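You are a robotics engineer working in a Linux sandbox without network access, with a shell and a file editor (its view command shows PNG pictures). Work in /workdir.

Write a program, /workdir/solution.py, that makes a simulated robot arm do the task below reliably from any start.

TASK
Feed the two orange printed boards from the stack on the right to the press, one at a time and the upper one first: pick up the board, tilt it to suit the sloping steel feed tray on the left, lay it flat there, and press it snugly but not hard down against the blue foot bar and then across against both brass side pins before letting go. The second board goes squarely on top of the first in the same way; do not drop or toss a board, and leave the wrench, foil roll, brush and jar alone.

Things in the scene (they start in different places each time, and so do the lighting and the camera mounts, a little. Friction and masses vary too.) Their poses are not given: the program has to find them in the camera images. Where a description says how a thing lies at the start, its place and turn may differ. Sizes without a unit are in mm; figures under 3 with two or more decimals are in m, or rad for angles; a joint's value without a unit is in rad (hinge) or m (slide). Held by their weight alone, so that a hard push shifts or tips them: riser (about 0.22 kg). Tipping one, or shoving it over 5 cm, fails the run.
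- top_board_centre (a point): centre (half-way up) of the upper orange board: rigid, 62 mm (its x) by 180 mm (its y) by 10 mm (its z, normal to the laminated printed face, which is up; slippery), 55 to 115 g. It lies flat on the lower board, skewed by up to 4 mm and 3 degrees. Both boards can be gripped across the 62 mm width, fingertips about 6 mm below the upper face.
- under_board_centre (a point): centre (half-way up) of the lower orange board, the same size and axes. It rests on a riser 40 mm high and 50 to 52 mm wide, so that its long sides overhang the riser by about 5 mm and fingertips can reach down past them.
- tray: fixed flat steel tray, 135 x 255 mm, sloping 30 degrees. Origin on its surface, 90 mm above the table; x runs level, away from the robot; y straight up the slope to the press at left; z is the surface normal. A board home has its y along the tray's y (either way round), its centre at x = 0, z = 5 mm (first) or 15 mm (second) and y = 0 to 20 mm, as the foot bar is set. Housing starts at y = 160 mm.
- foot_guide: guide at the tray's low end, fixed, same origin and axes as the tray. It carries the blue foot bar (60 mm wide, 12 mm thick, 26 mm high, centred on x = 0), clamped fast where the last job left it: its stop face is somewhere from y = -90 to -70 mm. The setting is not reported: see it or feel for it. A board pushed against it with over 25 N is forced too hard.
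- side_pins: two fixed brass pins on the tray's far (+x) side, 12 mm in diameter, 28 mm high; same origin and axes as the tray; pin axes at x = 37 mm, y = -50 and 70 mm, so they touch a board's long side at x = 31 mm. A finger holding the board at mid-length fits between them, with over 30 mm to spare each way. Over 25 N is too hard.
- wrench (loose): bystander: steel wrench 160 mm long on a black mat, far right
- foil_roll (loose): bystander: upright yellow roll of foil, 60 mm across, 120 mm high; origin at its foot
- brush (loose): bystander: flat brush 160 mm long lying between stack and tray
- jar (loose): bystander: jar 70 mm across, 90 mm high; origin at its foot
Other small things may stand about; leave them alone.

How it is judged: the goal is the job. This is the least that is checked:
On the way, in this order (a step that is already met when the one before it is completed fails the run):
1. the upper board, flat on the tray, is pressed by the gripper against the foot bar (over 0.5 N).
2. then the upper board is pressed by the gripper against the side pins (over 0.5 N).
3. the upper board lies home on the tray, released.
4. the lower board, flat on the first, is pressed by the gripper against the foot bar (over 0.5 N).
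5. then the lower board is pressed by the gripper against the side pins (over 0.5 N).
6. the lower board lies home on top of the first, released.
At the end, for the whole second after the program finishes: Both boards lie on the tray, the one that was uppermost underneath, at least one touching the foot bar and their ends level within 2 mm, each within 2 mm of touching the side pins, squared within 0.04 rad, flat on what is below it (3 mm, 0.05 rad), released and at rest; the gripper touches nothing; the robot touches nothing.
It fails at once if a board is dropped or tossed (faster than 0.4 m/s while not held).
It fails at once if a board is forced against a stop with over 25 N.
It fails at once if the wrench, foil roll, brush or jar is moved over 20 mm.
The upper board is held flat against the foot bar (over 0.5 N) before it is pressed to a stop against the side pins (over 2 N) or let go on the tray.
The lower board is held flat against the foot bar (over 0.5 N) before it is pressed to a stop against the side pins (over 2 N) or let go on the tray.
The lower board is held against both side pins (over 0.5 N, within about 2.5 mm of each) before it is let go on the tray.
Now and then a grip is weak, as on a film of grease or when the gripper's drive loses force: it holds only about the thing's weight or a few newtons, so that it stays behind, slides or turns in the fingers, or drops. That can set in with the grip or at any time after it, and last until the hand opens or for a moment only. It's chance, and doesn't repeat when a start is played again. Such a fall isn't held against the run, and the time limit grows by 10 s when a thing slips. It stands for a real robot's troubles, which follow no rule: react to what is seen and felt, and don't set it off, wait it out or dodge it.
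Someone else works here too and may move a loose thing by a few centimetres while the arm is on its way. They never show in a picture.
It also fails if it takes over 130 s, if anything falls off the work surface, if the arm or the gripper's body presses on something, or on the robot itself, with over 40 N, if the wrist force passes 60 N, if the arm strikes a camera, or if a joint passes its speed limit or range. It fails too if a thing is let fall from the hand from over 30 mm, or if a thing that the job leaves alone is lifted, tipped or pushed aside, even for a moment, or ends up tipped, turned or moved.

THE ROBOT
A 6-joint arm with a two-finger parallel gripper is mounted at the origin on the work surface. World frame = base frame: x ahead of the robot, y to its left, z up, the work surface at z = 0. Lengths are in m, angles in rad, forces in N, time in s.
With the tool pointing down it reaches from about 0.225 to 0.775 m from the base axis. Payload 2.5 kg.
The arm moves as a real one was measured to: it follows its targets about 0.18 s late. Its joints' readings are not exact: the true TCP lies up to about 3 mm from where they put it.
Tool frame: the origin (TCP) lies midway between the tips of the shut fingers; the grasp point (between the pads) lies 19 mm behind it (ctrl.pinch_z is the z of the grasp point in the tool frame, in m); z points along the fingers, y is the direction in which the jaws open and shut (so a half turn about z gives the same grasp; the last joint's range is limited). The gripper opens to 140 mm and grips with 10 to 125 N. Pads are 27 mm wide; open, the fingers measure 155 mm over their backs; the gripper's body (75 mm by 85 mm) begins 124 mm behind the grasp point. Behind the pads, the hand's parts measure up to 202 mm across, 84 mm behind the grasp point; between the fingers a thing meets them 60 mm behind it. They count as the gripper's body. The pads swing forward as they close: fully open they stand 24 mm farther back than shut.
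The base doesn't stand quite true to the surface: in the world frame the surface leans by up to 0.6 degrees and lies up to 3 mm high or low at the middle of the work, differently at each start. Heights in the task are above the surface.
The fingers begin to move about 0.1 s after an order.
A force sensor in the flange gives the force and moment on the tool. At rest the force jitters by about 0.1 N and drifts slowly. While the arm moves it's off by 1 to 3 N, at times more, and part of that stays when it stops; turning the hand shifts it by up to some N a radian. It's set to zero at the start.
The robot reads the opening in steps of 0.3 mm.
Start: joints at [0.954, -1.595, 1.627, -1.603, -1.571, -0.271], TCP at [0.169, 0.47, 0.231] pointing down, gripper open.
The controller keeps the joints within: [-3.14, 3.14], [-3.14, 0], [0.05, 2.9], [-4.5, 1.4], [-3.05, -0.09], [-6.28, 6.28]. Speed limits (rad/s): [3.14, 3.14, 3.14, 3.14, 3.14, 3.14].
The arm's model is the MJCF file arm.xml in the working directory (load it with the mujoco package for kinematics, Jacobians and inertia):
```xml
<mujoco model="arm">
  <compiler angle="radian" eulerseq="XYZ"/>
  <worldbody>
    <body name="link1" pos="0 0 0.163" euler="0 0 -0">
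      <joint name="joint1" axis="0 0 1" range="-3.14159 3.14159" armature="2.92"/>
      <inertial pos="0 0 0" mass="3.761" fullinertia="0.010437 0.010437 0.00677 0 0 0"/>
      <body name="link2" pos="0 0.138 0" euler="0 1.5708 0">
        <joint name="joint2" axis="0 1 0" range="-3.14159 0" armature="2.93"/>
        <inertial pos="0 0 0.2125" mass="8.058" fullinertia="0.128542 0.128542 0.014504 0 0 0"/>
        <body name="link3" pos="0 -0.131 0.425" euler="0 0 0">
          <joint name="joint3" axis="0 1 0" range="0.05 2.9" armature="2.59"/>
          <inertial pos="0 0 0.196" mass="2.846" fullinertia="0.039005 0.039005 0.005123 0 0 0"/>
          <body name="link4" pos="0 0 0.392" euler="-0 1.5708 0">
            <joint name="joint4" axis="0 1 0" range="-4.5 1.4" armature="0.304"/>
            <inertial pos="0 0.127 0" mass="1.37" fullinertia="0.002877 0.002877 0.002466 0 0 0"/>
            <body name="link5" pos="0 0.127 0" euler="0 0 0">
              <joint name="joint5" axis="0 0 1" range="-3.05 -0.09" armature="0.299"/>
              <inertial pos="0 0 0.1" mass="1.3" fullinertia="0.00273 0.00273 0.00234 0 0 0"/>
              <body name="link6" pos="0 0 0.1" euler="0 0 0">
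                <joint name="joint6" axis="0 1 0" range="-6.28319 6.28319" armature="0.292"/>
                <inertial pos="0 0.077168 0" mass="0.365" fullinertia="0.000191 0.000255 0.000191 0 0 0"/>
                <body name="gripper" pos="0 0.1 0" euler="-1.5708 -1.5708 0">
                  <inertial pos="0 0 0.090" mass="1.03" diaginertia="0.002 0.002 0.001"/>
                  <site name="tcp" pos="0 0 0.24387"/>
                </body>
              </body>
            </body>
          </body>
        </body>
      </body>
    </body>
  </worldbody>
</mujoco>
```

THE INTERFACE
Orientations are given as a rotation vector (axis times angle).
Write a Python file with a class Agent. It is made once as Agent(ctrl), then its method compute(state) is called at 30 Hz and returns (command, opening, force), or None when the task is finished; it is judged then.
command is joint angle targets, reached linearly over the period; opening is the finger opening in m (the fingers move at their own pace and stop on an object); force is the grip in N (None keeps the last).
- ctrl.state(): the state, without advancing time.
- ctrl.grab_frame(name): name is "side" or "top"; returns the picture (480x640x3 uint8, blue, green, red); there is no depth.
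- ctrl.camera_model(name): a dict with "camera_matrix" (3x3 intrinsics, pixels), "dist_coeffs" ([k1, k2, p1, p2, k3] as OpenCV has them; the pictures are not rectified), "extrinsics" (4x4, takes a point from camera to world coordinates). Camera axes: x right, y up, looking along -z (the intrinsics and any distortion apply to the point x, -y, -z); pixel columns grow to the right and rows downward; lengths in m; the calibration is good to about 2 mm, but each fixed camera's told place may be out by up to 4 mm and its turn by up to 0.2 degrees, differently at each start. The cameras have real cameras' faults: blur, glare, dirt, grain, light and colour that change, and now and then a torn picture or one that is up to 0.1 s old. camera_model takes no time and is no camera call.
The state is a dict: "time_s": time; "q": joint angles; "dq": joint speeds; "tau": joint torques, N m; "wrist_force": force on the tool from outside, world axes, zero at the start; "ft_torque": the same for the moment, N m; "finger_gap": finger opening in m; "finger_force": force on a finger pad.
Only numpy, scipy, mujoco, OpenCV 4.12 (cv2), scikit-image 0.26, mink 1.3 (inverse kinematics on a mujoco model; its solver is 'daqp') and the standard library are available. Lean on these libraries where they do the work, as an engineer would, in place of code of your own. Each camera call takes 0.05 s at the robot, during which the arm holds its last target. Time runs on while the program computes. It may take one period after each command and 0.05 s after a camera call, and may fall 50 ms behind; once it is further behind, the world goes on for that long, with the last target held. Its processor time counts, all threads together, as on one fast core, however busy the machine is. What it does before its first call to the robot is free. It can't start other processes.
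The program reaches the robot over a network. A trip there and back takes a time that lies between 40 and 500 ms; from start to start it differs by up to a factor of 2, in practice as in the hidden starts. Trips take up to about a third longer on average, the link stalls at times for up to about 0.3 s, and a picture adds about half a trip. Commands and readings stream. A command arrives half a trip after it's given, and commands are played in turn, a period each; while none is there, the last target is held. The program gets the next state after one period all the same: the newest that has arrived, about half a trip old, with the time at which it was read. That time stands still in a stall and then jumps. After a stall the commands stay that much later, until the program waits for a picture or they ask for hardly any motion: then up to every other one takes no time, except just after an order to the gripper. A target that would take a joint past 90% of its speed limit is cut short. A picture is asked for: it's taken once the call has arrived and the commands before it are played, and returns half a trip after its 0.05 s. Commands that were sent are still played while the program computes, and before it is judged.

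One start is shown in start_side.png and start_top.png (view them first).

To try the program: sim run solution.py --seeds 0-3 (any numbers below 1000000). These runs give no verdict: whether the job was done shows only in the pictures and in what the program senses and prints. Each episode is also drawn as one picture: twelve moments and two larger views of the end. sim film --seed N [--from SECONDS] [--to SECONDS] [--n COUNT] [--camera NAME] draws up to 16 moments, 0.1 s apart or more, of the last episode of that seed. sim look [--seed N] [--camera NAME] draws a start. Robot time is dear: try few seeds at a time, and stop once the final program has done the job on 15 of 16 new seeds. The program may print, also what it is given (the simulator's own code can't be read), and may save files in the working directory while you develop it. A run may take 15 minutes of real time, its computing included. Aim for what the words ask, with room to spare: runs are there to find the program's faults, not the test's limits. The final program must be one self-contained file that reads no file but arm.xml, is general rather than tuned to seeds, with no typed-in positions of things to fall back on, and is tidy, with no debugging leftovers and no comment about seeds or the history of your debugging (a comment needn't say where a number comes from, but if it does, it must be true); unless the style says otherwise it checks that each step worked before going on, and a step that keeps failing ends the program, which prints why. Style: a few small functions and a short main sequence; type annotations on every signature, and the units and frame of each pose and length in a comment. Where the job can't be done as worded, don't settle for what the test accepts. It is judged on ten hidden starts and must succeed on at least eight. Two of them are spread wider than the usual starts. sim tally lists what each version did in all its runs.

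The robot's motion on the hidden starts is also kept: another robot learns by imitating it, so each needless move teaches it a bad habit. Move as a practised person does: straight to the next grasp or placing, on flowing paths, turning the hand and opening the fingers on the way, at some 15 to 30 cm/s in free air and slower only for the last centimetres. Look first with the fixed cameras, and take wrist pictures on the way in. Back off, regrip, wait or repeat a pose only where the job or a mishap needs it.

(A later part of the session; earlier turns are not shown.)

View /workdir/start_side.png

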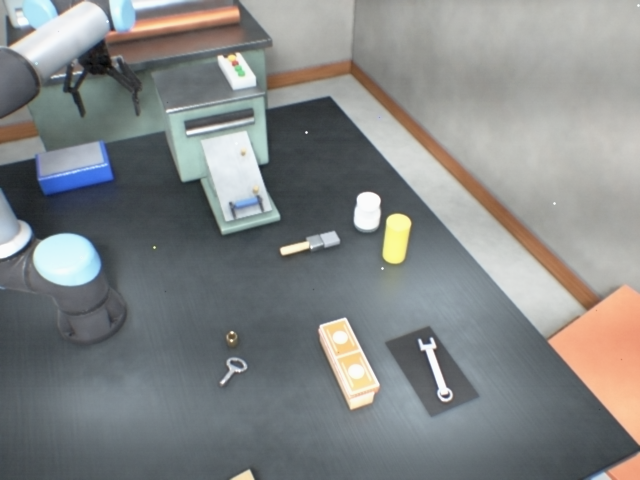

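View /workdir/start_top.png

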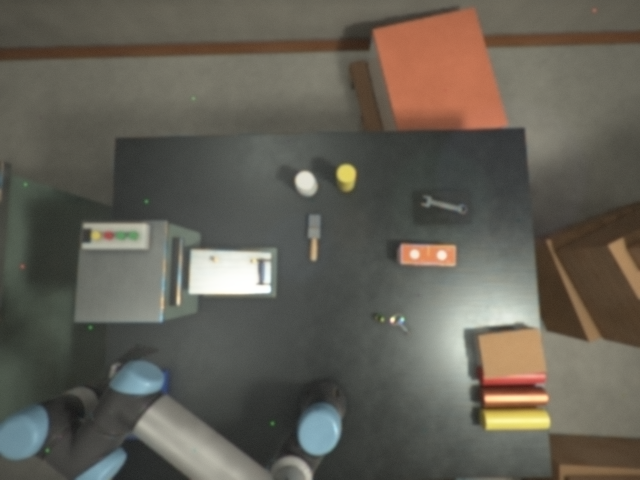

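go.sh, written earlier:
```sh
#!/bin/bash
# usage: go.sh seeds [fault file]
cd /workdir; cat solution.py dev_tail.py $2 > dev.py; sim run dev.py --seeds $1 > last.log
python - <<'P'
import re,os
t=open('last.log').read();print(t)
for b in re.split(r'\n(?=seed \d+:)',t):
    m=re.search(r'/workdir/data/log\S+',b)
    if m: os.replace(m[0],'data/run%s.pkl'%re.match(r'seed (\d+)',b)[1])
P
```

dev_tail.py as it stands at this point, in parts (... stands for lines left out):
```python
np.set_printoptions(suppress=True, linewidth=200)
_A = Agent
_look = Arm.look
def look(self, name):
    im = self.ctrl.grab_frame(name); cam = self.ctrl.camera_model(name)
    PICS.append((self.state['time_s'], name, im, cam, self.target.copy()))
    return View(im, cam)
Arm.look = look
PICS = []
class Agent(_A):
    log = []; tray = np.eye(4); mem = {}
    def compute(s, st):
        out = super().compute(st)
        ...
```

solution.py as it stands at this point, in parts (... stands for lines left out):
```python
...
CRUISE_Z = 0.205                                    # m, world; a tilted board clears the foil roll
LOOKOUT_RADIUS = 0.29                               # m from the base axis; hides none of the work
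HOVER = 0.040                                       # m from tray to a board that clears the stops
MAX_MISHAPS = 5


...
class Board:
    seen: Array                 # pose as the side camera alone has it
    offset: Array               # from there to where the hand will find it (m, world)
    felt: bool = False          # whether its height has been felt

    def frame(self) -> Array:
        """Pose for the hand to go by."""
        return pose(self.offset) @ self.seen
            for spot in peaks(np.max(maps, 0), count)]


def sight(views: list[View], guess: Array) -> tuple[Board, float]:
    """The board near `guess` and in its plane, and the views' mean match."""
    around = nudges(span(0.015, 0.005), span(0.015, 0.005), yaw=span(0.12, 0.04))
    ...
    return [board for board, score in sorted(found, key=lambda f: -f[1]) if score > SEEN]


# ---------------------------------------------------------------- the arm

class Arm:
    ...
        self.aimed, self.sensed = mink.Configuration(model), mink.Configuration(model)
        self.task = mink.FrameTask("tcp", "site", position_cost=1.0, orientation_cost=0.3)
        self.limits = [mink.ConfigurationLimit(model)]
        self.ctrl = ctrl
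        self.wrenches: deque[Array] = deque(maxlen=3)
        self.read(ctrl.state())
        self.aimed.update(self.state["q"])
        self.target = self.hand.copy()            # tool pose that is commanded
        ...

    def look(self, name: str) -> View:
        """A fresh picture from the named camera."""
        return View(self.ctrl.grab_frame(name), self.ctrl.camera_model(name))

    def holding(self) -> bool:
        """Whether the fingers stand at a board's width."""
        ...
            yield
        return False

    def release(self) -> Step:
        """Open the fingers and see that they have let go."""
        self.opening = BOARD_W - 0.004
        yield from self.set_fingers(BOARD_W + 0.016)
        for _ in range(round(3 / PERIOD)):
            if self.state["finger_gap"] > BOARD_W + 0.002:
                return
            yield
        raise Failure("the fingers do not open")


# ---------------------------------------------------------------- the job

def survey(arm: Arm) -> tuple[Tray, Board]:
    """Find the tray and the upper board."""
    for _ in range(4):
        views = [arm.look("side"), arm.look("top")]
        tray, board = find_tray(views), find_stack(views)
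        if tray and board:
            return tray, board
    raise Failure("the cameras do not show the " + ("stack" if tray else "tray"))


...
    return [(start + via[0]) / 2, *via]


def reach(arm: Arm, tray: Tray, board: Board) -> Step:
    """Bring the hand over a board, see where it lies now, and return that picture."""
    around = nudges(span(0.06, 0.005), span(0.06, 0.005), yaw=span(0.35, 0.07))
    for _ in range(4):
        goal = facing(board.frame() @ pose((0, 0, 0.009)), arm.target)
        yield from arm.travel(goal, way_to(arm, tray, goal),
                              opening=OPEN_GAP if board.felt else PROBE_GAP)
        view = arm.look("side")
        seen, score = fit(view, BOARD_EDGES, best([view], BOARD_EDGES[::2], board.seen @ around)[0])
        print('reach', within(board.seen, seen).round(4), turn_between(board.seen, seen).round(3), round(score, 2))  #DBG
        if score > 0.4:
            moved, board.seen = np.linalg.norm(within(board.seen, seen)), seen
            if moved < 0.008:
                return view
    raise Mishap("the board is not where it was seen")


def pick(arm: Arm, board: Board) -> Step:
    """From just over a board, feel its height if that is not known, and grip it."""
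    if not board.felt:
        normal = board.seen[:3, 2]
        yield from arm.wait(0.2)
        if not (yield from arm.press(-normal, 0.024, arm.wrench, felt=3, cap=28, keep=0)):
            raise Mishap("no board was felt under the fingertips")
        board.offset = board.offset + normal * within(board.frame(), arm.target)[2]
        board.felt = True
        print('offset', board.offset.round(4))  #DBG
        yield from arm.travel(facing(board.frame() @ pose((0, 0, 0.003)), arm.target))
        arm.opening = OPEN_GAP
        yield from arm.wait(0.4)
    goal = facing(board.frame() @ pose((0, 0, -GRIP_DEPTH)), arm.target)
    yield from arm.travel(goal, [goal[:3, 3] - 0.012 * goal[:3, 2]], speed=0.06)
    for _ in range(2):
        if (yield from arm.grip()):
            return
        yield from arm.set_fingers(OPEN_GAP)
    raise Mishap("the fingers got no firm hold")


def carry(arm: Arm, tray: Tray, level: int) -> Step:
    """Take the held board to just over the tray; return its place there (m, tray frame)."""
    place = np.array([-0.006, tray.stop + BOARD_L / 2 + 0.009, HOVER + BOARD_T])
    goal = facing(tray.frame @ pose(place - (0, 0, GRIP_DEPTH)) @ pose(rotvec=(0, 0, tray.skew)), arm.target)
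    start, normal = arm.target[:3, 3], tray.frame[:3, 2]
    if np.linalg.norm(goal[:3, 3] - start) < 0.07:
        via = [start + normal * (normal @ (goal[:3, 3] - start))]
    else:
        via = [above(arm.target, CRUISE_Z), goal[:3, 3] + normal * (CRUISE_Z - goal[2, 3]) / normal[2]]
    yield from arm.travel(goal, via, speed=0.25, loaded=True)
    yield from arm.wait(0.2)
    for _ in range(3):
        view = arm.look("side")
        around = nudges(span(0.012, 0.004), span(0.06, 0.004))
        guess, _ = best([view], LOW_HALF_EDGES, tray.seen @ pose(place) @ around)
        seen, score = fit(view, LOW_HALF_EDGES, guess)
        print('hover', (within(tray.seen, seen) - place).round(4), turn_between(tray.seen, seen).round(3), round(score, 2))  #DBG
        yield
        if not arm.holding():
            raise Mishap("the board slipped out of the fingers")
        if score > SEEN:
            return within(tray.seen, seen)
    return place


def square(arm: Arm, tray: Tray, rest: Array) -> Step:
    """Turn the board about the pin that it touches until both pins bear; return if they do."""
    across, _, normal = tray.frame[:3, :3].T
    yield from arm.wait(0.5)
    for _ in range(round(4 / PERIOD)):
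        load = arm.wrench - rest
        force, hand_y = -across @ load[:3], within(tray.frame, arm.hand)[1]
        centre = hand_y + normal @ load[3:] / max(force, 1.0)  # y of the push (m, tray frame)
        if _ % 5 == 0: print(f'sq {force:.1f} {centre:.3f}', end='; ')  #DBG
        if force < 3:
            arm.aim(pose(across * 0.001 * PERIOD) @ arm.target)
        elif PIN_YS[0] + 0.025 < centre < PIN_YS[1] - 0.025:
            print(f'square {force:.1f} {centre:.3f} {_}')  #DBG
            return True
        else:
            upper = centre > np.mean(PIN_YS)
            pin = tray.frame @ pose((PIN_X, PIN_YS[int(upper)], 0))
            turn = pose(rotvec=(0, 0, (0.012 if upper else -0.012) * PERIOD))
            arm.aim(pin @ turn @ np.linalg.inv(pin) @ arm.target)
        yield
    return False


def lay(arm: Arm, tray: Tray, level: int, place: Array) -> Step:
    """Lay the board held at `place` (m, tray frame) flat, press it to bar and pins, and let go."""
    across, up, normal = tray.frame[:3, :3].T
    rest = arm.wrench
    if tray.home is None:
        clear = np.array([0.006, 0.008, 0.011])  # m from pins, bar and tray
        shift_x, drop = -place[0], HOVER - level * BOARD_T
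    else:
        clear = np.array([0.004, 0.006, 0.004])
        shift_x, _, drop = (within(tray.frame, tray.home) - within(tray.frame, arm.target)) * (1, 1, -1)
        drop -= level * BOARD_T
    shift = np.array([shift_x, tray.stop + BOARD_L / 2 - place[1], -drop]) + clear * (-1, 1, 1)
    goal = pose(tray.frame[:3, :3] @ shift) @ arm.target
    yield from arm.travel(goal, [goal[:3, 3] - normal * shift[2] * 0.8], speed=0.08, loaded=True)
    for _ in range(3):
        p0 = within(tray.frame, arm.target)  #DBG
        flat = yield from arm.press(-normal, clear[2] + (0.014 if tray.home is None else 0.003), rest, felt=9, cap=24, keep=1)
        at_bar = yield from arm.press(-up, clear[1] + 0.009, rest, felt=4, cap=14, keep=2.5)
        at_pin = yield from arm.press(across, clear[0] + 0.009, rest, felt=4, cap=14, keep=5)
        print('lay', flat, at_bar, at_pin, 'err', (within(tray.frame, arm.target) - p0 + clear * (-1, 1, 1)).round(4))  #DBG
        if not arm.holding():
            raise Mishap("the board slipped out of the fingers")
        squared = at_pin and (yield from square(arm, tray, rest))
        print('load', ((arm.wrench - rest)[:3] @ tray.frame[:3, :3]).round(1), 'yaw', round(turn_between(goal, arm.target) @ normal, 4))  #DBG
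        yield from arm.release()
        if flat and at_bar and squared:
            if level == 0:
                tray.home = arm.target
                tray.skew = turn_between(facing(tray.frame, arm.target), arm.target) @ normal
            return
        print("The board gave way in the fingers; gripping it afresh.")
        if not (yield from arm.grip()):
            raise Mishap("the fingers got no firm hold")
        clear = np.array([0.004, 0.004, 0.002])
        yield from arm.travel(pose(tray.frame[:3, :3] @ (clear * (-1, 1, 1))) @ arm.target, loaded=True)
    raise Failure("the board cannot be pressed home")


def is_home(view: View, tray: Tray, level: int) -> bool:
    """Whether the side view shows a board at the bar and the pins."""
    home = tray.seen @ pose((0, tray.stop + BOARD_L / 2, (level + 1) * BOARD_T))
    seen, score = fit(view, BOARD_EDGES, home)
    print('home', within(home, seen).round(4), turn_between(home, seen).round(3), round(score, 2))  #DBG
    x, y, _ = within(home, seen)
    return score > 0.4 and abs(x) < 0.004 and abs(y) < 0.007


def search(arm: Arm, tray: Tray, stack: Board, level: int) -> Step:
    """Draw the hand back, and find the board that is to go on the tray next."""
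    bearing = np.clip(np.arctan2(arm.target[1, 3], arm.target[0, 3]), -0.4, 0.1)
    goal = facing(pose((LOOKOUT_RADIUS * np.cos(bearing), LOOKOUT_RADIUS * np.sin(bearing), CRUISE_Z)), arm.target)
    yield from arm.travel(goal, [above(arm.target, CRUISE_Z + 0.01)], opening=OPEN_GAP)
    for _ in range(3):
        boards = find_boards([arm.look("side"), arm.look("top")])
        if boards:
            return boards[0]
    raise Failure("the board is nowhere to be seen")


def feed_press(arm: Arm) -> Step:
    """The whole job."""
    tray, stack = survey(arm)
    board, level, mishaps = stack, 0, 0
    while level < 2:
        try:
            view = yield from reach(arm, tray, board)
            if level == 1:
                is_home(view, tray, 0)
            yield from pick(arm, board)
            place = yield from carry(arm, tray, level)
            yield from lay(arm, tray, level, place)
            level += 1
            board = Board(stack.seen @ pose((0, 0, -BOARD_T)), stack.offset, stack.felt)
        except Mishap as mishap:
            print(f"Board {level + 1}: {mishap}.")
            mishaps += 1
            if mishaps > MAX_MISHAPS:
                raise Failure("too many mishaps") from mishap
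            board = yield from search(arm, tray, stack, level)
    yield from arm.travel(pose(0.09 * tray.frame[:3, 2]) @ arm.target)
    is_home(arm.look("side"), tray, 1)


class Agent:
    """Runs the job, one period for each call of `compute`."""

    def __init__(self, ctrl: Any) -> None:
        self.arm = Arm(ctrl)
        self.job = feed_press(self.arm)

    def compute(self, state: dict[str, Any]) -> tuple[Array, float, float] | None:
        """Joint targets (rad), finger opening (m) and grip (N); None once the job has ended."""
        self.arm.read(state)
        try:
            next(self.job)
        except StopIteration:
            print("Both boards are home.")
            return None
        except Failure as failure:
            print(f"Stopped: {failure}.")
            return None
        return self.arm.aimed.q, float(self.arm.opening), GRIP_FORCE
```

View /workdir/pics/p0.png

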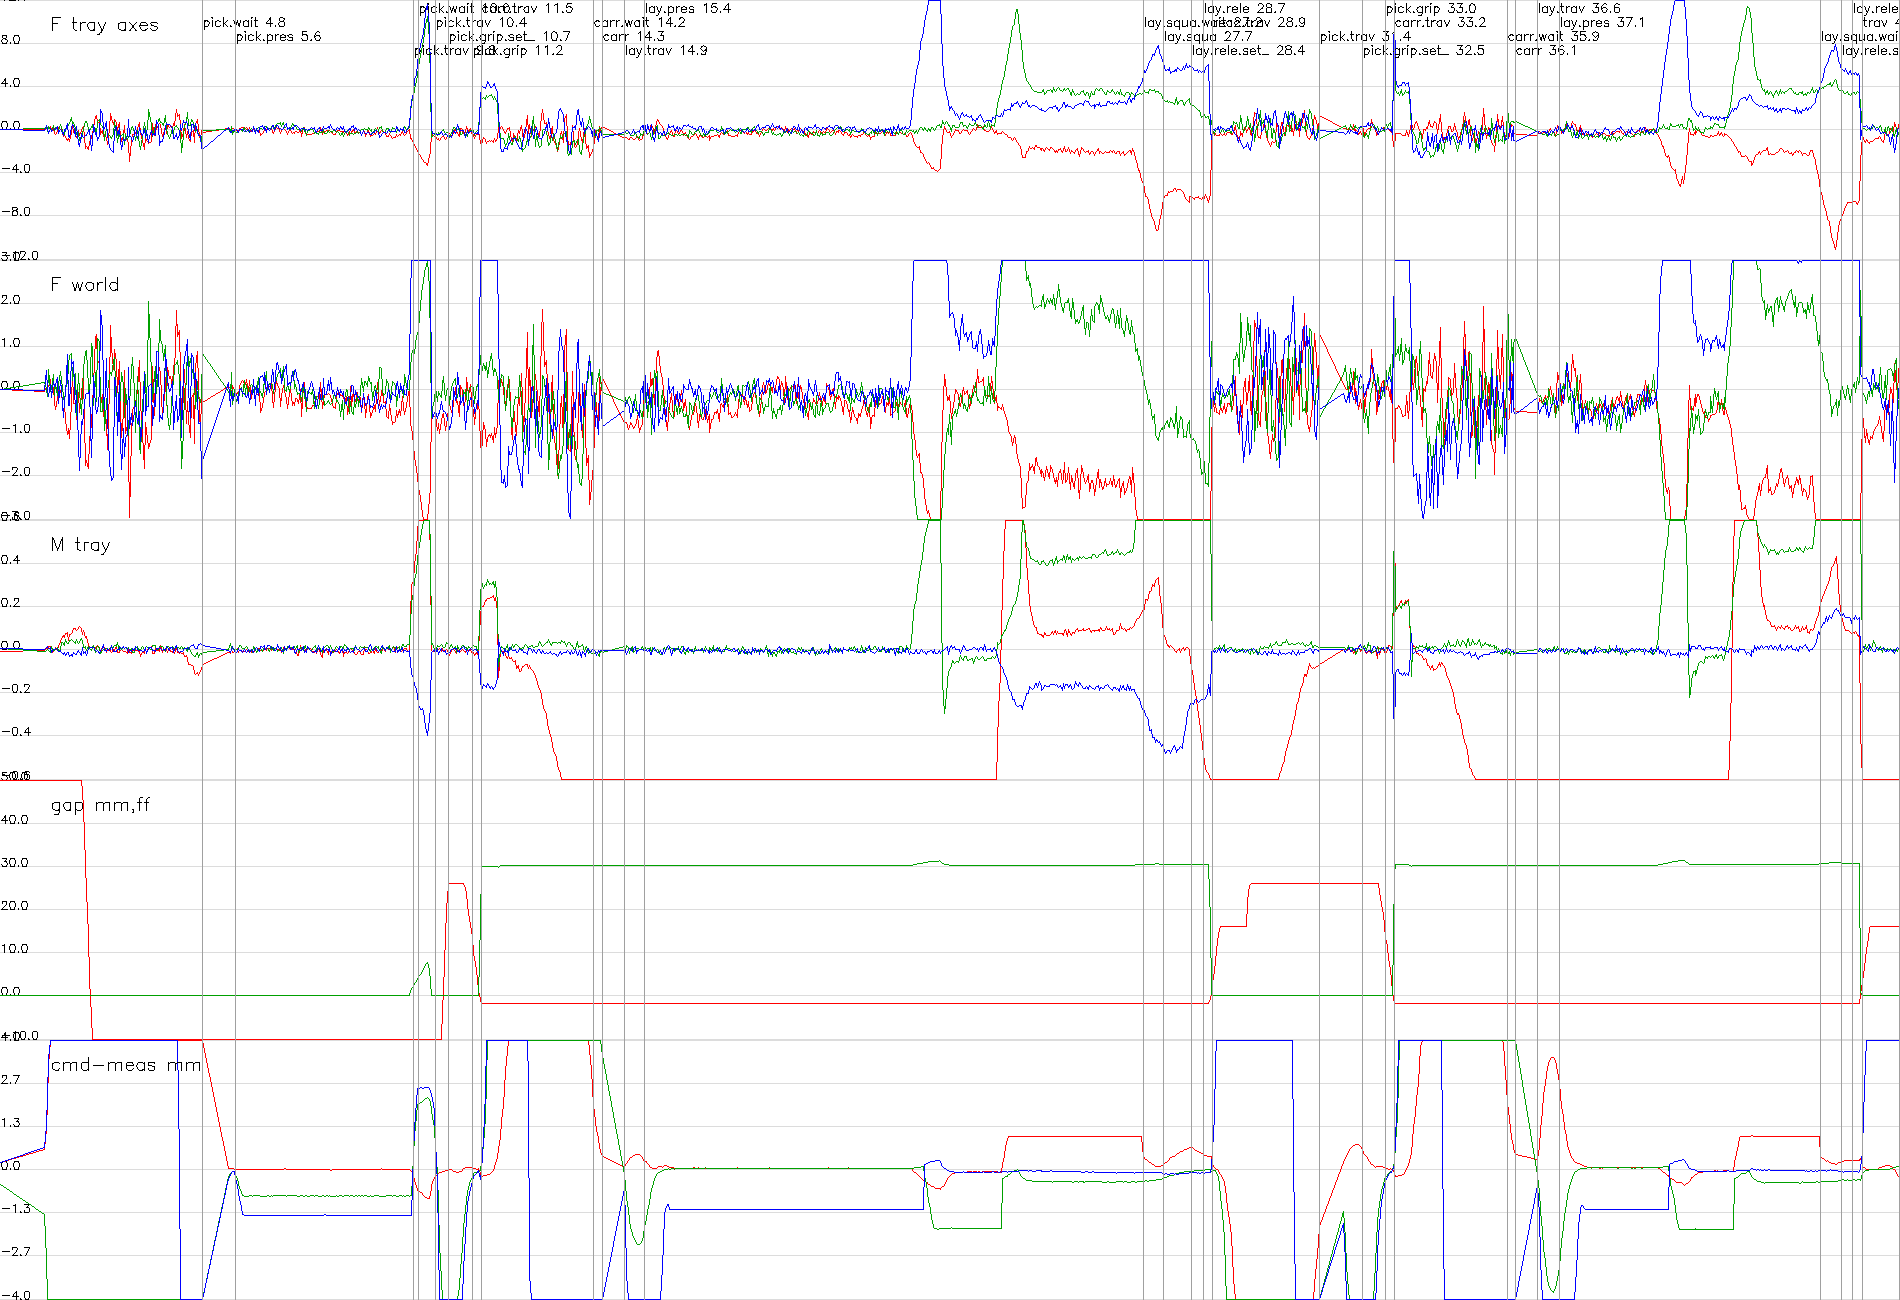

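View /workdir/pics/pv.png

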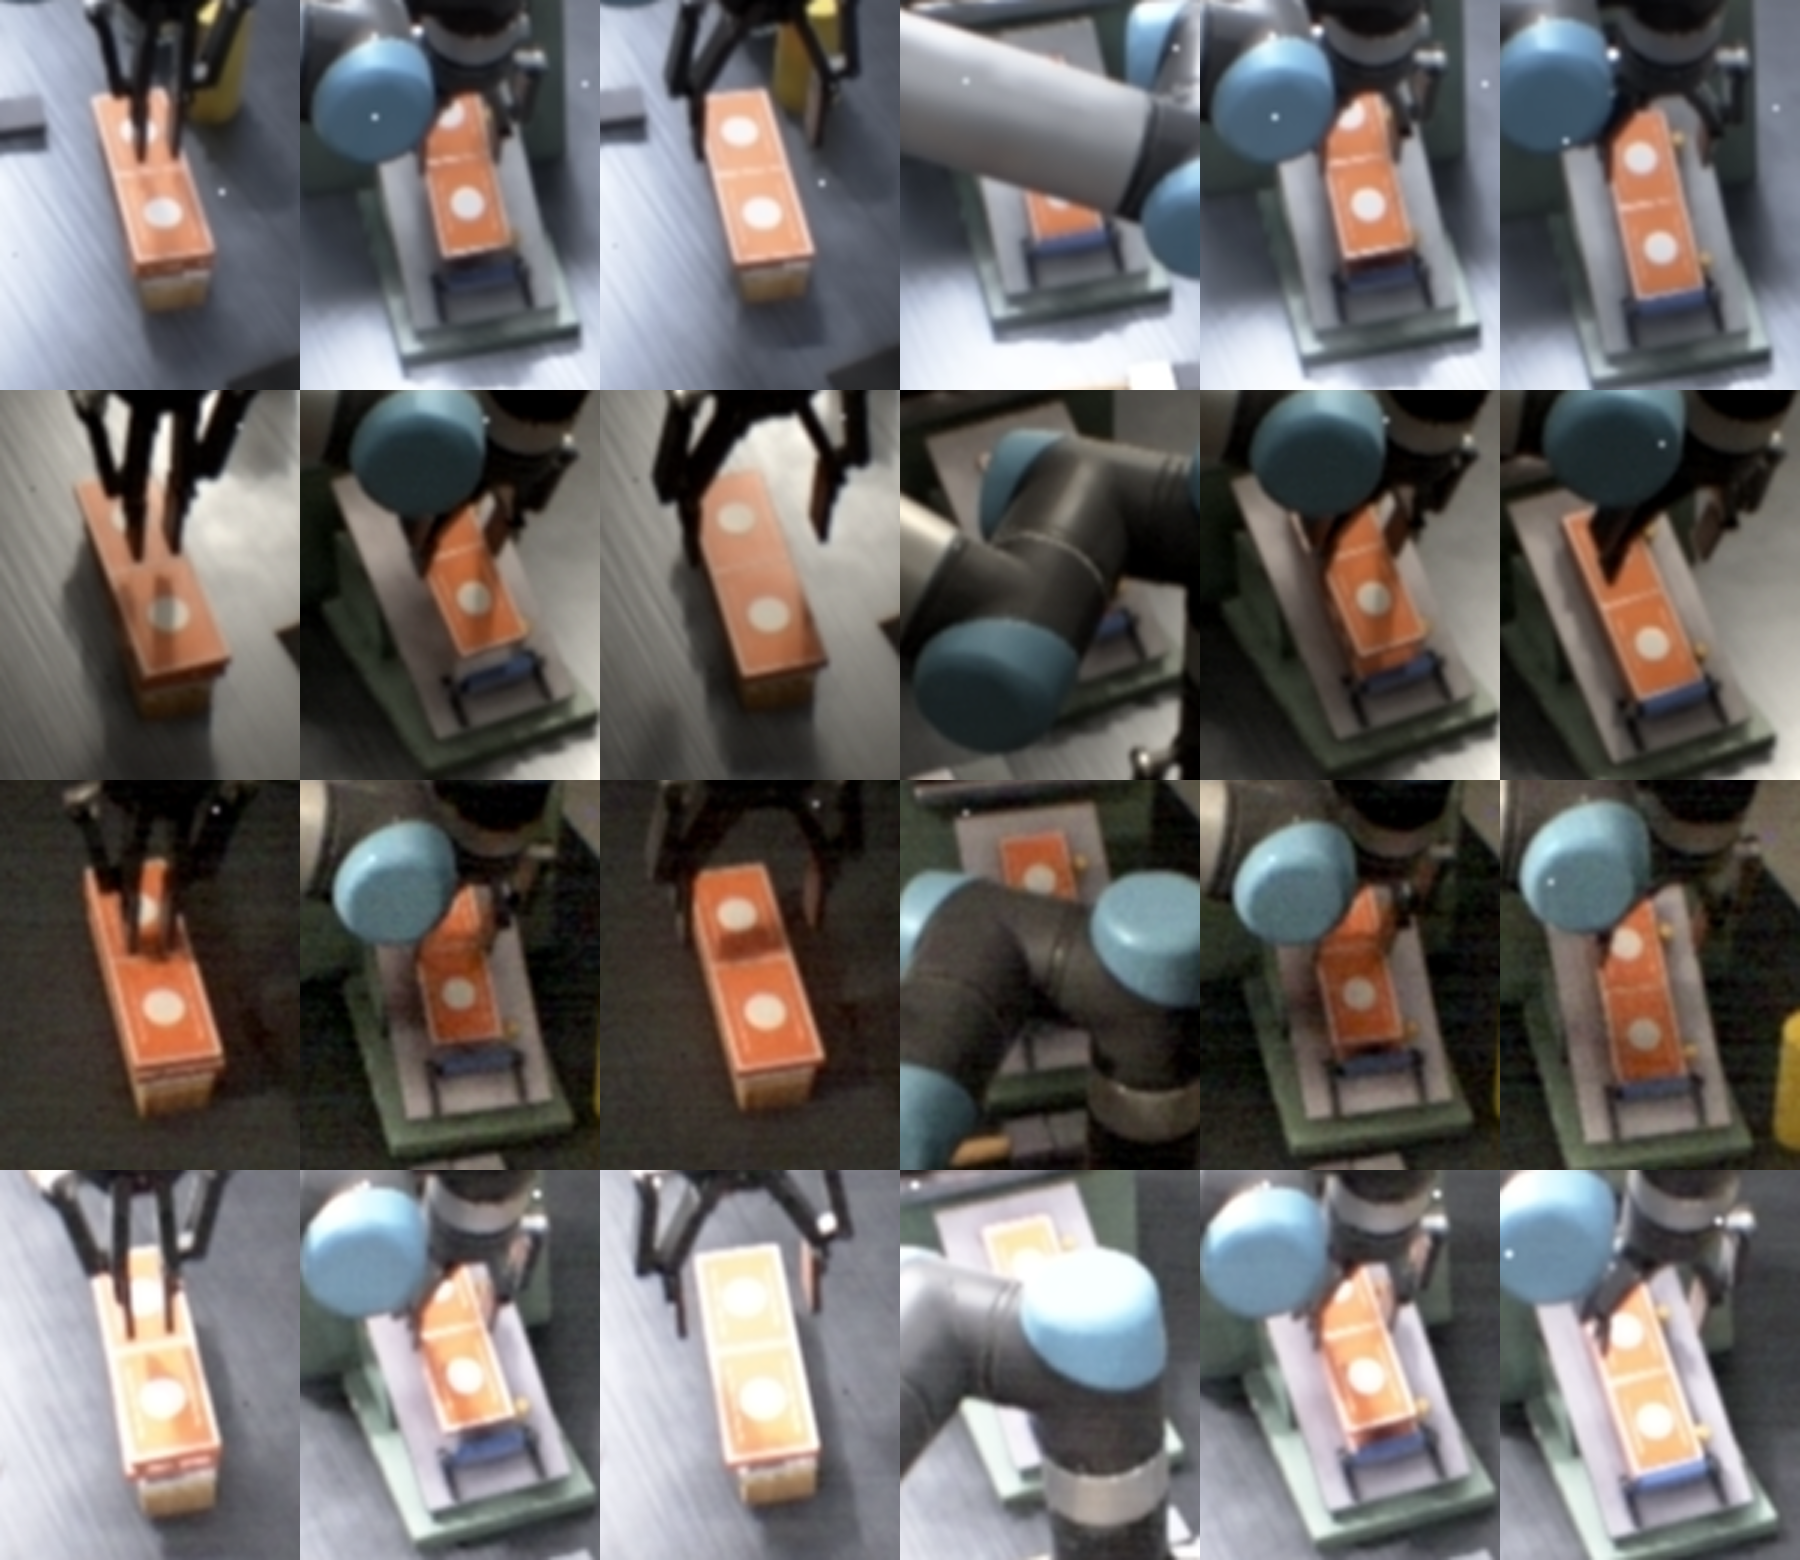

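```bash
cd /workdir; cat > ed.py <<'E'
t=open('/workdir/solution.py').read()
def rep(a,b):
    global t
    assert t.count(a)==1,(t.count(a),a); t=t.replace(a,b)
def between(a,b,new):
    global t
    i=t.index(a);j=t.index(b,i);t=t[:i]+new+t[j:]
def save(): open('/workdir/solution.py','w').write(t)
E
cat > e1.py <<'E'
import ed
from ed import *
rep('''    felt: bool = False          # whether its height has been felt
''','''    felt: bool = False          # whether its height has been felt
    stray: bool = False         # whether it has fallen, so that things may lie close beside it
''')
between('def sight(','# ---------------------------------------------------------------- the arm','''def find_stack(views: list[View]) -> tuple[Board, Array] | None:
    """The upper board, and the shift (m, world) that makes the top view agree with the side one."""
    around, found = nudges(span(0.015, 0.005), span(0.015, 0.005), yaw=span(0.12, 0.04)), []
    for patch in orange_patches(views, STACK_H, 3):
        guess, _ = best(views, BOARD_EDGES[::2], patch @ around)
        found.append([fit(view, BOARD_EDGES, guess) for view in views])
    fits = max(found, key=lambda pair: pair[0][1] + pair[1][1])
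    (side, side_score), (top, top_score) = fits
    if min(side_score, top_score) < 0.5 or side_score + top_score < 1.5:
        return None
    return Board(side, (fuse(views, fits) - side)[:3, 3]), (side - top)[:3, 3]


def find_boards(views: list[View], tray: Tray) -> list[Array]:
    """Poses of the boards in sight, however they lie; the views must agree with each other."""
    eye, found = views[1].frame[:3, 3], []
    tilts = nudges(pitch=span(0.6, 0.1), roll=span(0.5, 0.25), yaw=span(0.1, 0.1))
    for patch in orange_patches(views[1:], STACK_H, 4):
        ray = (eye - patch[:3, 3]) / (eye[2] - STACK_H)
        guess, _ = best(views, BOARD_EDGES[::2], np.concatenate(
            [pose(ray * (z - STACK_H)) @ patch @ tilts for z in np.arange(0.01, 0.14, 0.006)]))
        for step in (6e-3, 4e-3, 4e-3, 2e-3, 2e-3, 1e-3, 1e-3):
            shifts = span(step, step)
            around = nudges(shifts, shifts, shifts, 12 * shifts, 20 * shifts, 8 * shifts)
            guess, score = best(views, BOARD_EDGES, guess @ around, step > 3e-3)
        print('boards', guess[:3, 3].round(3), guess[:3, 2].round(2), round(score, 2))  #DBG
        for normal in (np.array([0, 0, 1]), tray.seen[:3, 2]):  # all but flat is taken as flat
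            tilt = np.cross(guess[:3, 2], normal)
            if np.linalg.norm(tilt) < 0.1:
                guess[:3, :3] = pose(rotvec=tilt)[:3, :3] @ guess[:3, :3]
        if score > 0.8:
            found.append(guess)
    return found


''')
rep('''        self.ctrl = ctrl
''','''        self.ctrl = ctrl
        self.camera_shift = {"side": np.zeros(3), "top": np.zeros(3)}  # m, world
''')
rep('''        return View(self.ctrl.grab_frame(name), self.ctrl.camera_model(name))
''','''        view = View(self.ctrl.grab_frame(name), self.ctrl.camera_model(name))
        view.frame = pose(self.camera_shift[name]) @ view.frame
        return view
''')
between('    def release(self)','# ---------------------------------------------------------------- the job','''    def release(self) -> Step:
        """Open the fingers clear of the held board."""
        self.opening = BOARD_W - 0.004
        yield from self.set_fingers(BOARD_W + 0.016)


''')
rep('''        tray, board = find_tray(views), find_stack(views)
        if tray and board:
            return tray, board
''','''        tray, stack = find_tray(views), find_stack(views)
        if tray and stack:
            board, arm.camera_shift["top"] = stack
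            return tray, board
''')
between('def reach(','class Agent:','''def reach(arm: Arm, tray: Tray, board: Board) -> Step:
    """Bring the hand just over a board, and see where it lies by then."""
    around = nudges(span(0.06, 0.005), span(0.06, 0.005), yaw=span(0.35, 0.07))
    for _ in range(4):
        goal = facing(board.frame() @ pose((0, 0, 0.015 if board.stray else 0.009)), arm.target)
        yield from arm.travel(goal, way_to(arm, tray, goal),
                              opening=OPEN_GAP if board.felt else PROBE_GAP)
        view = arm.look("side")
        seen, score = fit(view, BOARD_EDGES, best([view], BOARD_EDGES[::2], board.seen @ around)[0])
        print('reach', within(board.seen, seen).round(4), turn_between(board.seen, seen).round(3), round(score, 2))  #DBG
        if score > 0.4:
            moved, board.seen = np.linalg.norm(within(board.seen, seen)), seen
            if moved < 0.008:
                return
    raise Mishap("the board is not where it was seen")


def feel_height(arm: Arm, board: Board) -> Step:
    """Touch the board's face with the fingertips, then open them just above it."""
    normal = board.seen[:3, 2]
    yield from arm.wait(0.1)
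    if not (yield from arm.press(-normal, 0.028, arm.wrench, felt=3, cap=32, keep=0)):
        raise Mishap("no board was felt under the fingertips")
    board.offset = board.offset + normal * within(board.frame(), arm.target)[2]
    board.felt = True
    print('offset', board.offset.round(4))  #DBG
    yield from arm.travel(facing(board.frame() @ pose((0, 0, 0.003)), arm.target))
    arm.opening = OPEN_GAP
    yield from arm.wait(0.2)


def pick(arm: Arm, board: Board) -> Step:
    """Lower the open fingers beside the board and grip it."""
    normal = board.seen[:3, 2]
    goal = facing(board.frame() @ pose((0, 0, -GRIP_DEPTH)), arm.target)
    if board.stray:
        yield from arm.wait(0.6)
        depth = normal @ (arm.target - goal)[:3, 3]
        if (yield from arm.press(-normal, depth, arm.wrench, felt=4, cap=28, keep=0)):
            raise Mishap("something is in the way of the fingers")
    else:
        yield from arm.travel(goal, [goal[:3, 3] + 0.012 * normal], speed=0.06)
    for _ in range(2):
        if (yield from arm.grip()):
            return
        yield from arm.set_fingers(OPEN_GAP)
    raise Mishap("the fingers got no firm hold")


def carry(arm: Arm, tray: Tray) -> Step:
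    """Take the board to just over the tray; return where it is seen there (m, tray frame)."""
    place = np.array([-0.006, tray.stop + BOARD_L / 2 + 0.009, HOVER + BOARD_T])
    goal = facing(tray.frame @ pose(place - (0, 0, GRIP_DEPTH), (0, 0, tray.skew)), arm.target)
    start, end, normal = arm.target[:3, 3], goal[:3, 3], tray.frame[:3, 2]
    if np.linalg.norm(end - start) < 0.07:
        via = [start + normal * max(normal @ (end - start), 0.02)]
    else:
        via = [above(arm.target, CRUISE_Z), end + normal * (CRUISE_Z - end[2]) / normal[2]]
    yield from arm.travel(goal, via, speed=0.25, loaded=True)
    yield from arm.wait(0.2)
    around = nudges(span(0.012, 0.004), span(0.06, 0.004))
    for _ in range(3):
        view = arm.look("side")
        guess, _ = best([view], LOW_HALF_EDGES, tray.seen @ pose(place) @ around)
        seen, score = fit(view, LOW_HALF_EDGES, guess)
        print('hover', (within(tray.seen, seen) - place).round(4), turn_between(tray.seen, seen).round(3), round(score, 2))  #DBG
        yield
        if not arm.holding():
            raise Mishap("the board slipped out of the fingers")
        if score > SEEN:
            return within(tray.seen, seen)
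    return place


def square(arm: Arm, tray: Tray, rest: Array) -> Step:
    """Turn the board about the pin that it touches until both pins bear; return if they do."""
    across, _, normal = tray.frame[:3, :3].T
    yield from arm.wait(0.4)
    pin = arm.target
    for _ in range(round(6 / PERIOD)):
        load = arm.wrench - rest
        force = -across @ load[:3]
        centre = within(tray.frame, arm.hand)[1] + normal @ load[3:] / max(force, 1.0)  # tray y
        off_middle = centre - np.mean(PIN_YS)
        if force < 3:
            arm.aim(pose(across * 0.001 * PERIOD) @ arm.target)
        elif abs(off_middle) < 0.03:
            overshoot = turn_between(arm.hand, arm.target) @ normal
            arm.aim(pin @ pose(rotvec=-overshoot * normal @ pin[:3, :3]) @ np.linalg.inv(pin) @ arm.target)
            print(f'square {force:.1f} {centre:.3f} {_} {overshoot:.4f}')  #DBG
            return True
        else:
            pin = tray.frame @ pose((PIN_X, PIN_YS[int(off_middle > 0)], 0))
            turn = pose(rotvec=(0, 0, np.sign(off_middle) * 0.008 * PERIOD))
            arm.aim(pin @ turn @ np.linalg.inv(pin) @ arm.target)
        yield
    return False


def is_home(arm: Arm, tray: Tray, level: int) -> bool:
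    """Whether the side camera shows a board at the bar and the pins."""
    home = tray.seen @ pose((0, tray.stop + BOARD_L / 2, (level + 1) * BOARD_T))
    for _ in range(2):
        seen, score = fit(arm.look("side"), LOW_HALF_EDGES, home)
        print('home', within(home, seen).round(4), turn_between(home, seen).round(3), round(score, 2))  #DBG
        x, y, _ = within(home, seen)
        if score > 0.4 and abs(x) < 0.004 and abs(y) < 0.007:
            return True
    return False


def lower(arm: Arm, tray: Tray, level: int, place: Array) -> Step:
    """Bring the board seen at `place` (m, tray frame) near home; return the way left (m, tray)."""
    if tray.home is None:
        left, to_home = np.array([0.006, -0.008, -0.011]), np.array([-place[0], 0, -HOVER])
    else:
        left = np.array([0.004, -0.006, -0.003])
        to_home = within(tray.frame, tray.home) - within(tray.frame, arm.target)
    to_home[1:] = tray.stop + BOARD_L / 2 - place[1], to_home[2] + level * BOARD_T
    shift = to_home - left
    goal = pose(tray.frame[:3, :3] @ shift) @ arm.target
    via = goal[:3, 3] - 0.8 * shift[2] * tray.frame[:3, 2]
    yield from arm.travel(goal, [via], speed=0.08, loaded=True)
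    return left


def lay(arm: Arm, tray: Tray, level: int, place: Array) -> Step:
    """Lay the board seen at `place` (m, tray frame) flat, press it to bar and pins, and let go."""
    across, up, normal = tray.frame[:3, :3].T
    rest = arm.wrench
    left = yield from lower(arm, tray, level, place)
    for _ in range(3):
        p0 = within(tray.frame, arm.target)  #DBG
        x, y, z = np.abs(left) + (0.009, 0.009, 0.014 if tray.home is None else 0.003)
        flat = yield from arm.press(-normal, z, rest, felt=9, cap=26, keep=1)
        at_bar = yield from arm.press(-up, y, rest, felt=4, cap=14, keep=2.5)
        at_pin = yield from arm.press(across, x, rest, felt=4.5, cap=16, keep=5)
        print('lay', flat, at_bar, at_pin, 'err', (within(tray.frame, arm.target) - p0 - left).round(4))  #DBG
        if not arm.holding():
            raise Mishap("the board slipped out of the fingers")
        squared = at_pin and (yield from square(arm, tray, rest))
        print('load', ((arm.wrench - rest)[:3] @ tray.frame[:3, :3]).round(1))  #DBG
        yield from arm.release()
        if flat and at_bar and squared and is_home(arm, tray, level):
            if level == 0:
                tray.home = arm.target
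                tray.skew = turn_between(facing(tray.frame, arm.target), arm.target) @ normal
            return
        print("The board gave way in the fingers; gripping it afresh.")
        if not (yield from arm.grip()):
            raise Mishap("the fingers got no firm hold")
        left = np.array([0.004, -0.004, -0.002])
        yield from arm.travel(pose(tray.frame[:3, :3] @ -left) @ arm.target, loaded=True)
    raise Failure("the board cannot be pressed home")


def search(arm: Arm, tray: Tray, stack: Board, level: int) -> Step:
    """Draw the hand back, and find the board that is to go on the tray next."""
    bearing = np.clip(np.arctan2(arm.target[1, 3], arm.target[0, 3]), -0.4, 0.1)
    lookout = pose((LOOKOUT_RADIUS * np.cos(bearing), LOOKOUT_RADIUS * np.sin(bearing), CRUISE_Z))
    yield from arm.travel(facing(lookout, arm.target), [above(arm.target, CRUISE_Z + 0.01)])
    other = stack.seen if level == 0 else tray.seen  # where the other board lies
    for _ in range(3):
        found = find_boards([arm.look("side"), arm.look("top")], tray)
        if found:
            seen = max(found, key=lambda frame: np.linalg.norm(within(other, frame)))
            return Board(seen, stack.offset, stray=True)
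    raise Failure("the board is nowhere to be seen")


def feed(arm: Arm, tray: Tray, stack: Board, level: int) -> Step:
    """Take the top board of the stack home, finding it again after a mishap."""
    board = stack
    for _ in range(MAX_TRIES):
        try:
            yield from reach(arm, tray, board)
            if not board.felt:
                yield from feel_height(arm, board)
            yield from pick(arm, board)
            place = yield from carry(arm, tray)
            return (yield from lay(arm, tray, level, place))
        except Mishap as mishap:
            print(f"Board {level + 1}: {mishap}.")
            board = yield from search(arm, tray, stack, level)
    raise Failure(f"board {level + 1} was not fed in {MAX_TRIES} tries")


def feed_press(arm: Arm) -> Step:
    """The whole job."""
    tray, upper = survey(arm)
    yield from feed(arm, tray, upper, 0)
    under = Board(upper.seen @ pose((0, 0, -BOARD_T)), upper.offset, upper.felt)
    yield from feed(arm, tray, under, 1)
    yield from arm.travel(pose(0.06 * tray.frame[:3, 2]) @ arm.target)


''')
rep('MAX_MISHAPS = 5','MAX_TRIES = 4')
save()
E
python e1.py; python - <<'E'
t=open('/workdir/dev_tail.py').read()
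a=t.index('def look');b=t.index('Arm.look = look')
t=t[:a]+'''def look(self, name):
    v = _look(self, name)
    PICS.append((self.state['time_s'], name, v.raw, dict(camera_matrix=v.matrix, extrinsics=v.frame), self.target.copy()))
    return v
_vi = View.__init__
def vi(s, p, c): _vi(s, p, c); s.raw = p
View.__init__ = vi
'''+t[b:]
open('/workdir/dev_tail.py','w').write(t)
E
./go.sh 6-13
```

```text
seed 6: ran (50.7 s, 0.43 s of it while the program computed)
  peaks (forces smoothed over 0.04 s; joint_speed as a share of its limit): {'wrist_N': 19.8, 'joint_speed': 0.25}
  printed:
    reach [-0.0015 -0.0004  0.    ] [0.    0.    0.018] 0.8
    offset [-0.0043 -0.0047  0.0019]
    hover [ 0.004  -0.0025 -0.    ] [ 0.001  0.021 -0.036] 1.07
    lay True True True err [ 0.0025 -0.003   0.0056]
    square 5.3 0.036 77 0.0036
    load [-5.3  3.2  2.7]
    home [-0.      0.0005  0.    ] [-0.    -0.004  0.007] 0.81
    reach [ 0.0041 -0.0037  0.    ] [ 0.     0.    -0.046] 1.16
    hover [ 0.004  -0.0029 -0.    ] [ 0.     0.006 -0.01 ] 1.01
    lay True True True err [-0.0005 -0.0034 -0.0001]
    square 4.9 -0.020 39 -0.0033
    load [-4.9  0.5  4. ]
    home [ 0.002  -0.0008 -0.    ] [-0.    -0.003  0.005] 0.9
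    Both boards are home.
    /workdir/data/log10994_18189.pkl
seed 7: ran (56.37 s, 0.43 s of it while the program computed)
  peaks (forces smoothed over 0.04 s; joint_speed as a share of its limit): {'wrist_N': 20.25, 'joint_speed': 0.33}
  printed:
    reach [-0.001  -0.0007  0.    ] [0.    0.    0.014] 0.92
    offset [ 0.0011 -0.001  -0.0008]
    hover [-0.0024 -0.0021  0.    ] [ 0.002  0.019 -0.033] 0.87
    lay True True True err [-0.0017 -0.002   0.0059]
    square 5.6 0.039 86 0.0052
    load [-5.6  4.4  3.5]
    home [-0.0015  0.0001  0.    ] [-0.002 -0.015  0.026] 0.61
    reach [ 0.0035 -0.0004  0.    ] [ 0.    0.   -0.04] 1.08
    hover [-0.0034 -0.0022  0.    ] [-0.001 -0.009  0.016] 0.97
    lay True True True err [-0.0014 -0.0031 -0.    ]
    square 4.6 -0.016 96 -0.0045
    load [-4.6  0.3  2.8]
    home [-0.0011 -0.0003 -0.    ] [-0.  0.  0.] 0.8
    Both boards are home.
    /workdir/data/log10993_18187.pkl
seed 8: ran (52.58 s, 0.42 s of it while the program computed)
  peaks (forces smoothed over 0.04 s; joint_speed as a share of its limit): {'wrist_N': 20.06, 'joint_speed': 0.25}
  printed:
    reach [-0.0027 -0.0002  0.    ] [0.    0.    0.034] 0.7
    offset [ 0.0004  0.0006 -0.0003]
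    hover [-0.0048  0.0014  0.    ] [ 0.002 -0.018  0.031] 0.65
    lay True True True err [-0.0039  0.0015 -0.0014]
    square 6.4 0.038 20 0.0038
    load [-6.4  3.7  4.6]
    home [-0.0039  0.002   0.    ] [ 0.001 -0.009  0.016] 0.65
    reach [0.0045 0.002  0.    ] [ 0.     0.    -0.042] 1.08
    hover [-0.0034  0.002   0.    ] [ 0.001 -0.007  0.012] 0.86
    lay False False True err [ 0.0018 -0.009  -0.003 ]
    square 7.0 0.035 0 0.0006
    load [-7.   0.1  2. ]
    The board gave way in the fingers; gripping it afresh.
    lay True True True err [ 0.0002 -0.0005  0.0004]
    square 11.4 0.025 0 0.0004
    load [-11.4   4.5   7. ]
    home [-0.0013  0.0008  0.    ] [ 0.001 -0.007  0.012] 0.67
    Both boards are home.
    /workdir/data/log10995_18200.pkl
seed 9: ran (40.81 s, 0.4 s of it while the program computed)
  peaks (forces smoothed over 0.04 s; joint_speed as a share of its limit): {'wrist_N': 18.24, 'joint_speed': 0.31}
  printed:
    reach [-0.0007 -0.0003  0.    ] [0.    0.    0.014] 1.04
    offset [ 0.0023 -0.0004  0.0004]
    hover [-0.0036  0.0013  0.    ] [ 0.    -0.003  0.005] 1.01
    lay True True True err [-0.001  -0.0016  0.0009]
    square 7.2 0.039 35 0.0037
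    load [-7.2  4.7  6. ]
    home [ 0.0013  0.     -0.    ] [-0.001  0.011 -0.019] 0.97
    reach [ 0.0043 -0.0037  0.    ] [ 0.    0.   -0.06] 1.07
    hover [-0.0051  0.0019 -0.    ] [ 0.003 -0.027  0.047] 0.97
    lay True True True err [ 0.0001 -0.002   0.    ]
    square 11.0 0.004 0 0.0008
    load [-11.    4.7   7.5]
    home [ 0.001  -0.0008  0.    ] [-0.001  0.013 -0.023] 1.07
    Both boards are home.
    /workdir/data/log10998_18182.pkl
seed 10: ran (46.45 s, 0.41 s of it while the program computed)
  peaks (forces smoothed over 0.04 s; joint_speed as a share of its limit): {'wrist_N': 17.41, 'joint_speed': 0.33}
  printed:
    reach [-0.0002 -0.0005  0.    ] [0.    0.    0.004] 1.01
    offset [ 0.0014 -0.0017  0.001 ]
    hover [-0.0045 -0.0037  0.    ] [ 0.002  0.013 -0.023] 1.07
    lay True True True err [ 0.0004 -0.0038  0.0065]
    square 9.9 0.039 0 0.0000
    load [-9.9  1.9  7.9]
    home [ 0.0013 -0.002   0.    ] [ 0.003  0.023 -0.04 ] 0.84
    reach [-0.0001 -0.0022  0.    ] [ 0.     0.    -0.058] 1.22
    hover [-0.0049 -0.0023  0.    ] [-0.001 -0.007  0.012] 1.02
    lay True True True err [-0.0003 -0.003   0.    ]
    square 5.4 -0.017 39 -0.0033
    load [-5.4  0.5  4.6]
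    home [ 0.0006 -0.0015  0.    ] [ 0.002  0.013 -0.023] 0.89
    Both boards are home.
    /workdir/data/log12266_18230.pkl
seed 11: ran (78.46 s, 1.04 s of it while the program computed)
  peaks (forces smoothed over 0.04 s; joint_speed as a share of its limit): {'wrist_N': 17.68, 'joint_speed': 0.28}
  printed:
    reach [ 0.0002 -0.0005  0.    ] [0.    0.    0.002] 0.8
    offset [-0.0024 -0.0008 -0.0025]
    hover [-0.0065  0.0034  0.    ] [-0.006 -0.033  0.059] 1.05
    lay True True True err [-0.0035  0.0013 -0.0041]
    square 5.3 0.040 37 0.0036
    load [-5.3  1.7  5.3]
    home [-0.      0.0008 -0.    ] [ 0.     0.001 -0.002] 0.82
    reach [-0.0016  0.0026  0.    ] [ 0.     0.    -0.044] 1.33
    Board 2: the board slipped out of the fingers.
    boards [ 0.687 -0.014  0.127] [0.14 0.06 0.99] 0.24
    boards [0.444 0.326 0.104] [ 0.01 -0.43  0.9 ] 0.57
    boards [ 0.477 -0.263  0.055] [-0.06  0.    1.  ] 1.04
    boards [0.457 0.388 0.058] [-0.09 -0.56  0.82] 0.45
    reach [-0.     -0.0008 -0.    ] [-0.    0.    0.01] 0.94
    offset [-0.0024 -0.0008 -0.0075]
    hover [-0.0024  0.0066 -0.    ] [-0.    -0.002  0.003] 1.08
    lay True True True err [ 0.0001  0.001  -0.0001]
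    square 9.5 0.037 0 -0.0002
    load [-9.5  0.9  8.6]
    home [-0.0005 -0.0008  0.    ] [-0.002 -0.009  0.016] 0.95
    Both boards are home.
    /workdir/data/log12401_18260.pkl
seed 12: ran (56.69 s, 0.33 s of it while the program computed)
  peaks (forces smoothed over 0.04 s; joint_speed as a share of its limit): {'wrist_N': 18.0, 'joint_speed': 0.3}
  printed:
    reach [-0.0002 -0.0003  0.    ] [0.    0.    0.012] 1.02
    offset [ 0.0004 -0.0003  0.0018]
    hover [-0.0064 -0.0015 -0.    ] [ 0.001  0.007 -0.012] 1.23
    lay True True True err [-0.0006 -0.0017  0.0022]
    square 6.3 0.038 25 0.0049
    load [-6.3  2.   6.3]
    home [-0.      0.0008 -0.    ] [0. 0. 0.] 1.08
    reach [0.0027 0.0023 0.    ] [ 0.     0.    -0.008] 1.16
    hover [-0.0072 -0.002   0.    ] [-0.    -0.003  0.005] 1.25
    lay True True True err [ 0.0001 -0.0023 -0.    ]
    square 10.4 0.040 0 0.0000
    load [-10.4   1.5   8.9]
    home [-0.0005  0.     -0.    ] [-0.    -0.001  0.002] 1.22
    Both boards are home.
    /workdir/data/log12438_18240.pkl
seed 13: ran (46.73 s, 0.38 s of it while the program computed)
  peaks (forces smoothed over 0.04 s; joint_speed as a share of its limit): {'wrist_N': 18.56, 'joint_speed': 0.27}
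  printed:
    reach [ 0.0003 -0.0003  0.    ] [ 0.     0.    -0.006] 0.95
    offset [ 0.0035  0.0026 -0.0004]
    hover [-0.0009 -0.0014  0.    ] [ 0.     0.005 -0.009] 1.17
    lay True True True err [-0.0005 -0.0003  0.0034]
    square 5.0 0.040 22 0.0037
    load [-5.   2.6  3.4]
    home [-0.      0.0028 -0.    ] [ 0.     0.002 -0.003] 1.35
    reach [0.0022 0.0008 0.    ] [0.    0.    0.014] 1.56
    hover [-0.0014 -0.0014  0.    ] [ 0.     0.002 -0.003] 1.19
    lay True True True err [-0.     -0.0003 -0.0001]
    square 5.6 0.035 45 0.0039
    load [-5.6  3.9  4. ]
    home [0.     0.0015 0.    ] [ 0.     0.004 -0.007] 1.31
    Both boards are home.
    /workdir/data/log12713_18245.pkl
seed 6 drawn, picture: /workdir/pics/film_31_6.png
seed 7 drawn, picture: /workdir/pics/film_31_7.png
seed 8 drawn, picture: /workdir/pics/film_31_8.png
seed 9 drawn, picture: /workdir/pics/film_31_9.png
seed 10 drawn, picture: /workdir/pics/film_31_10.png
seed 11 drawn, picture: /workdir/pics/film_31_11.png
seed 12 drawn, picture: /workdir/pics/film_31_12.png
seed 13 drawn, picture: /workdir/pics/film_31_13.png
8 run
```

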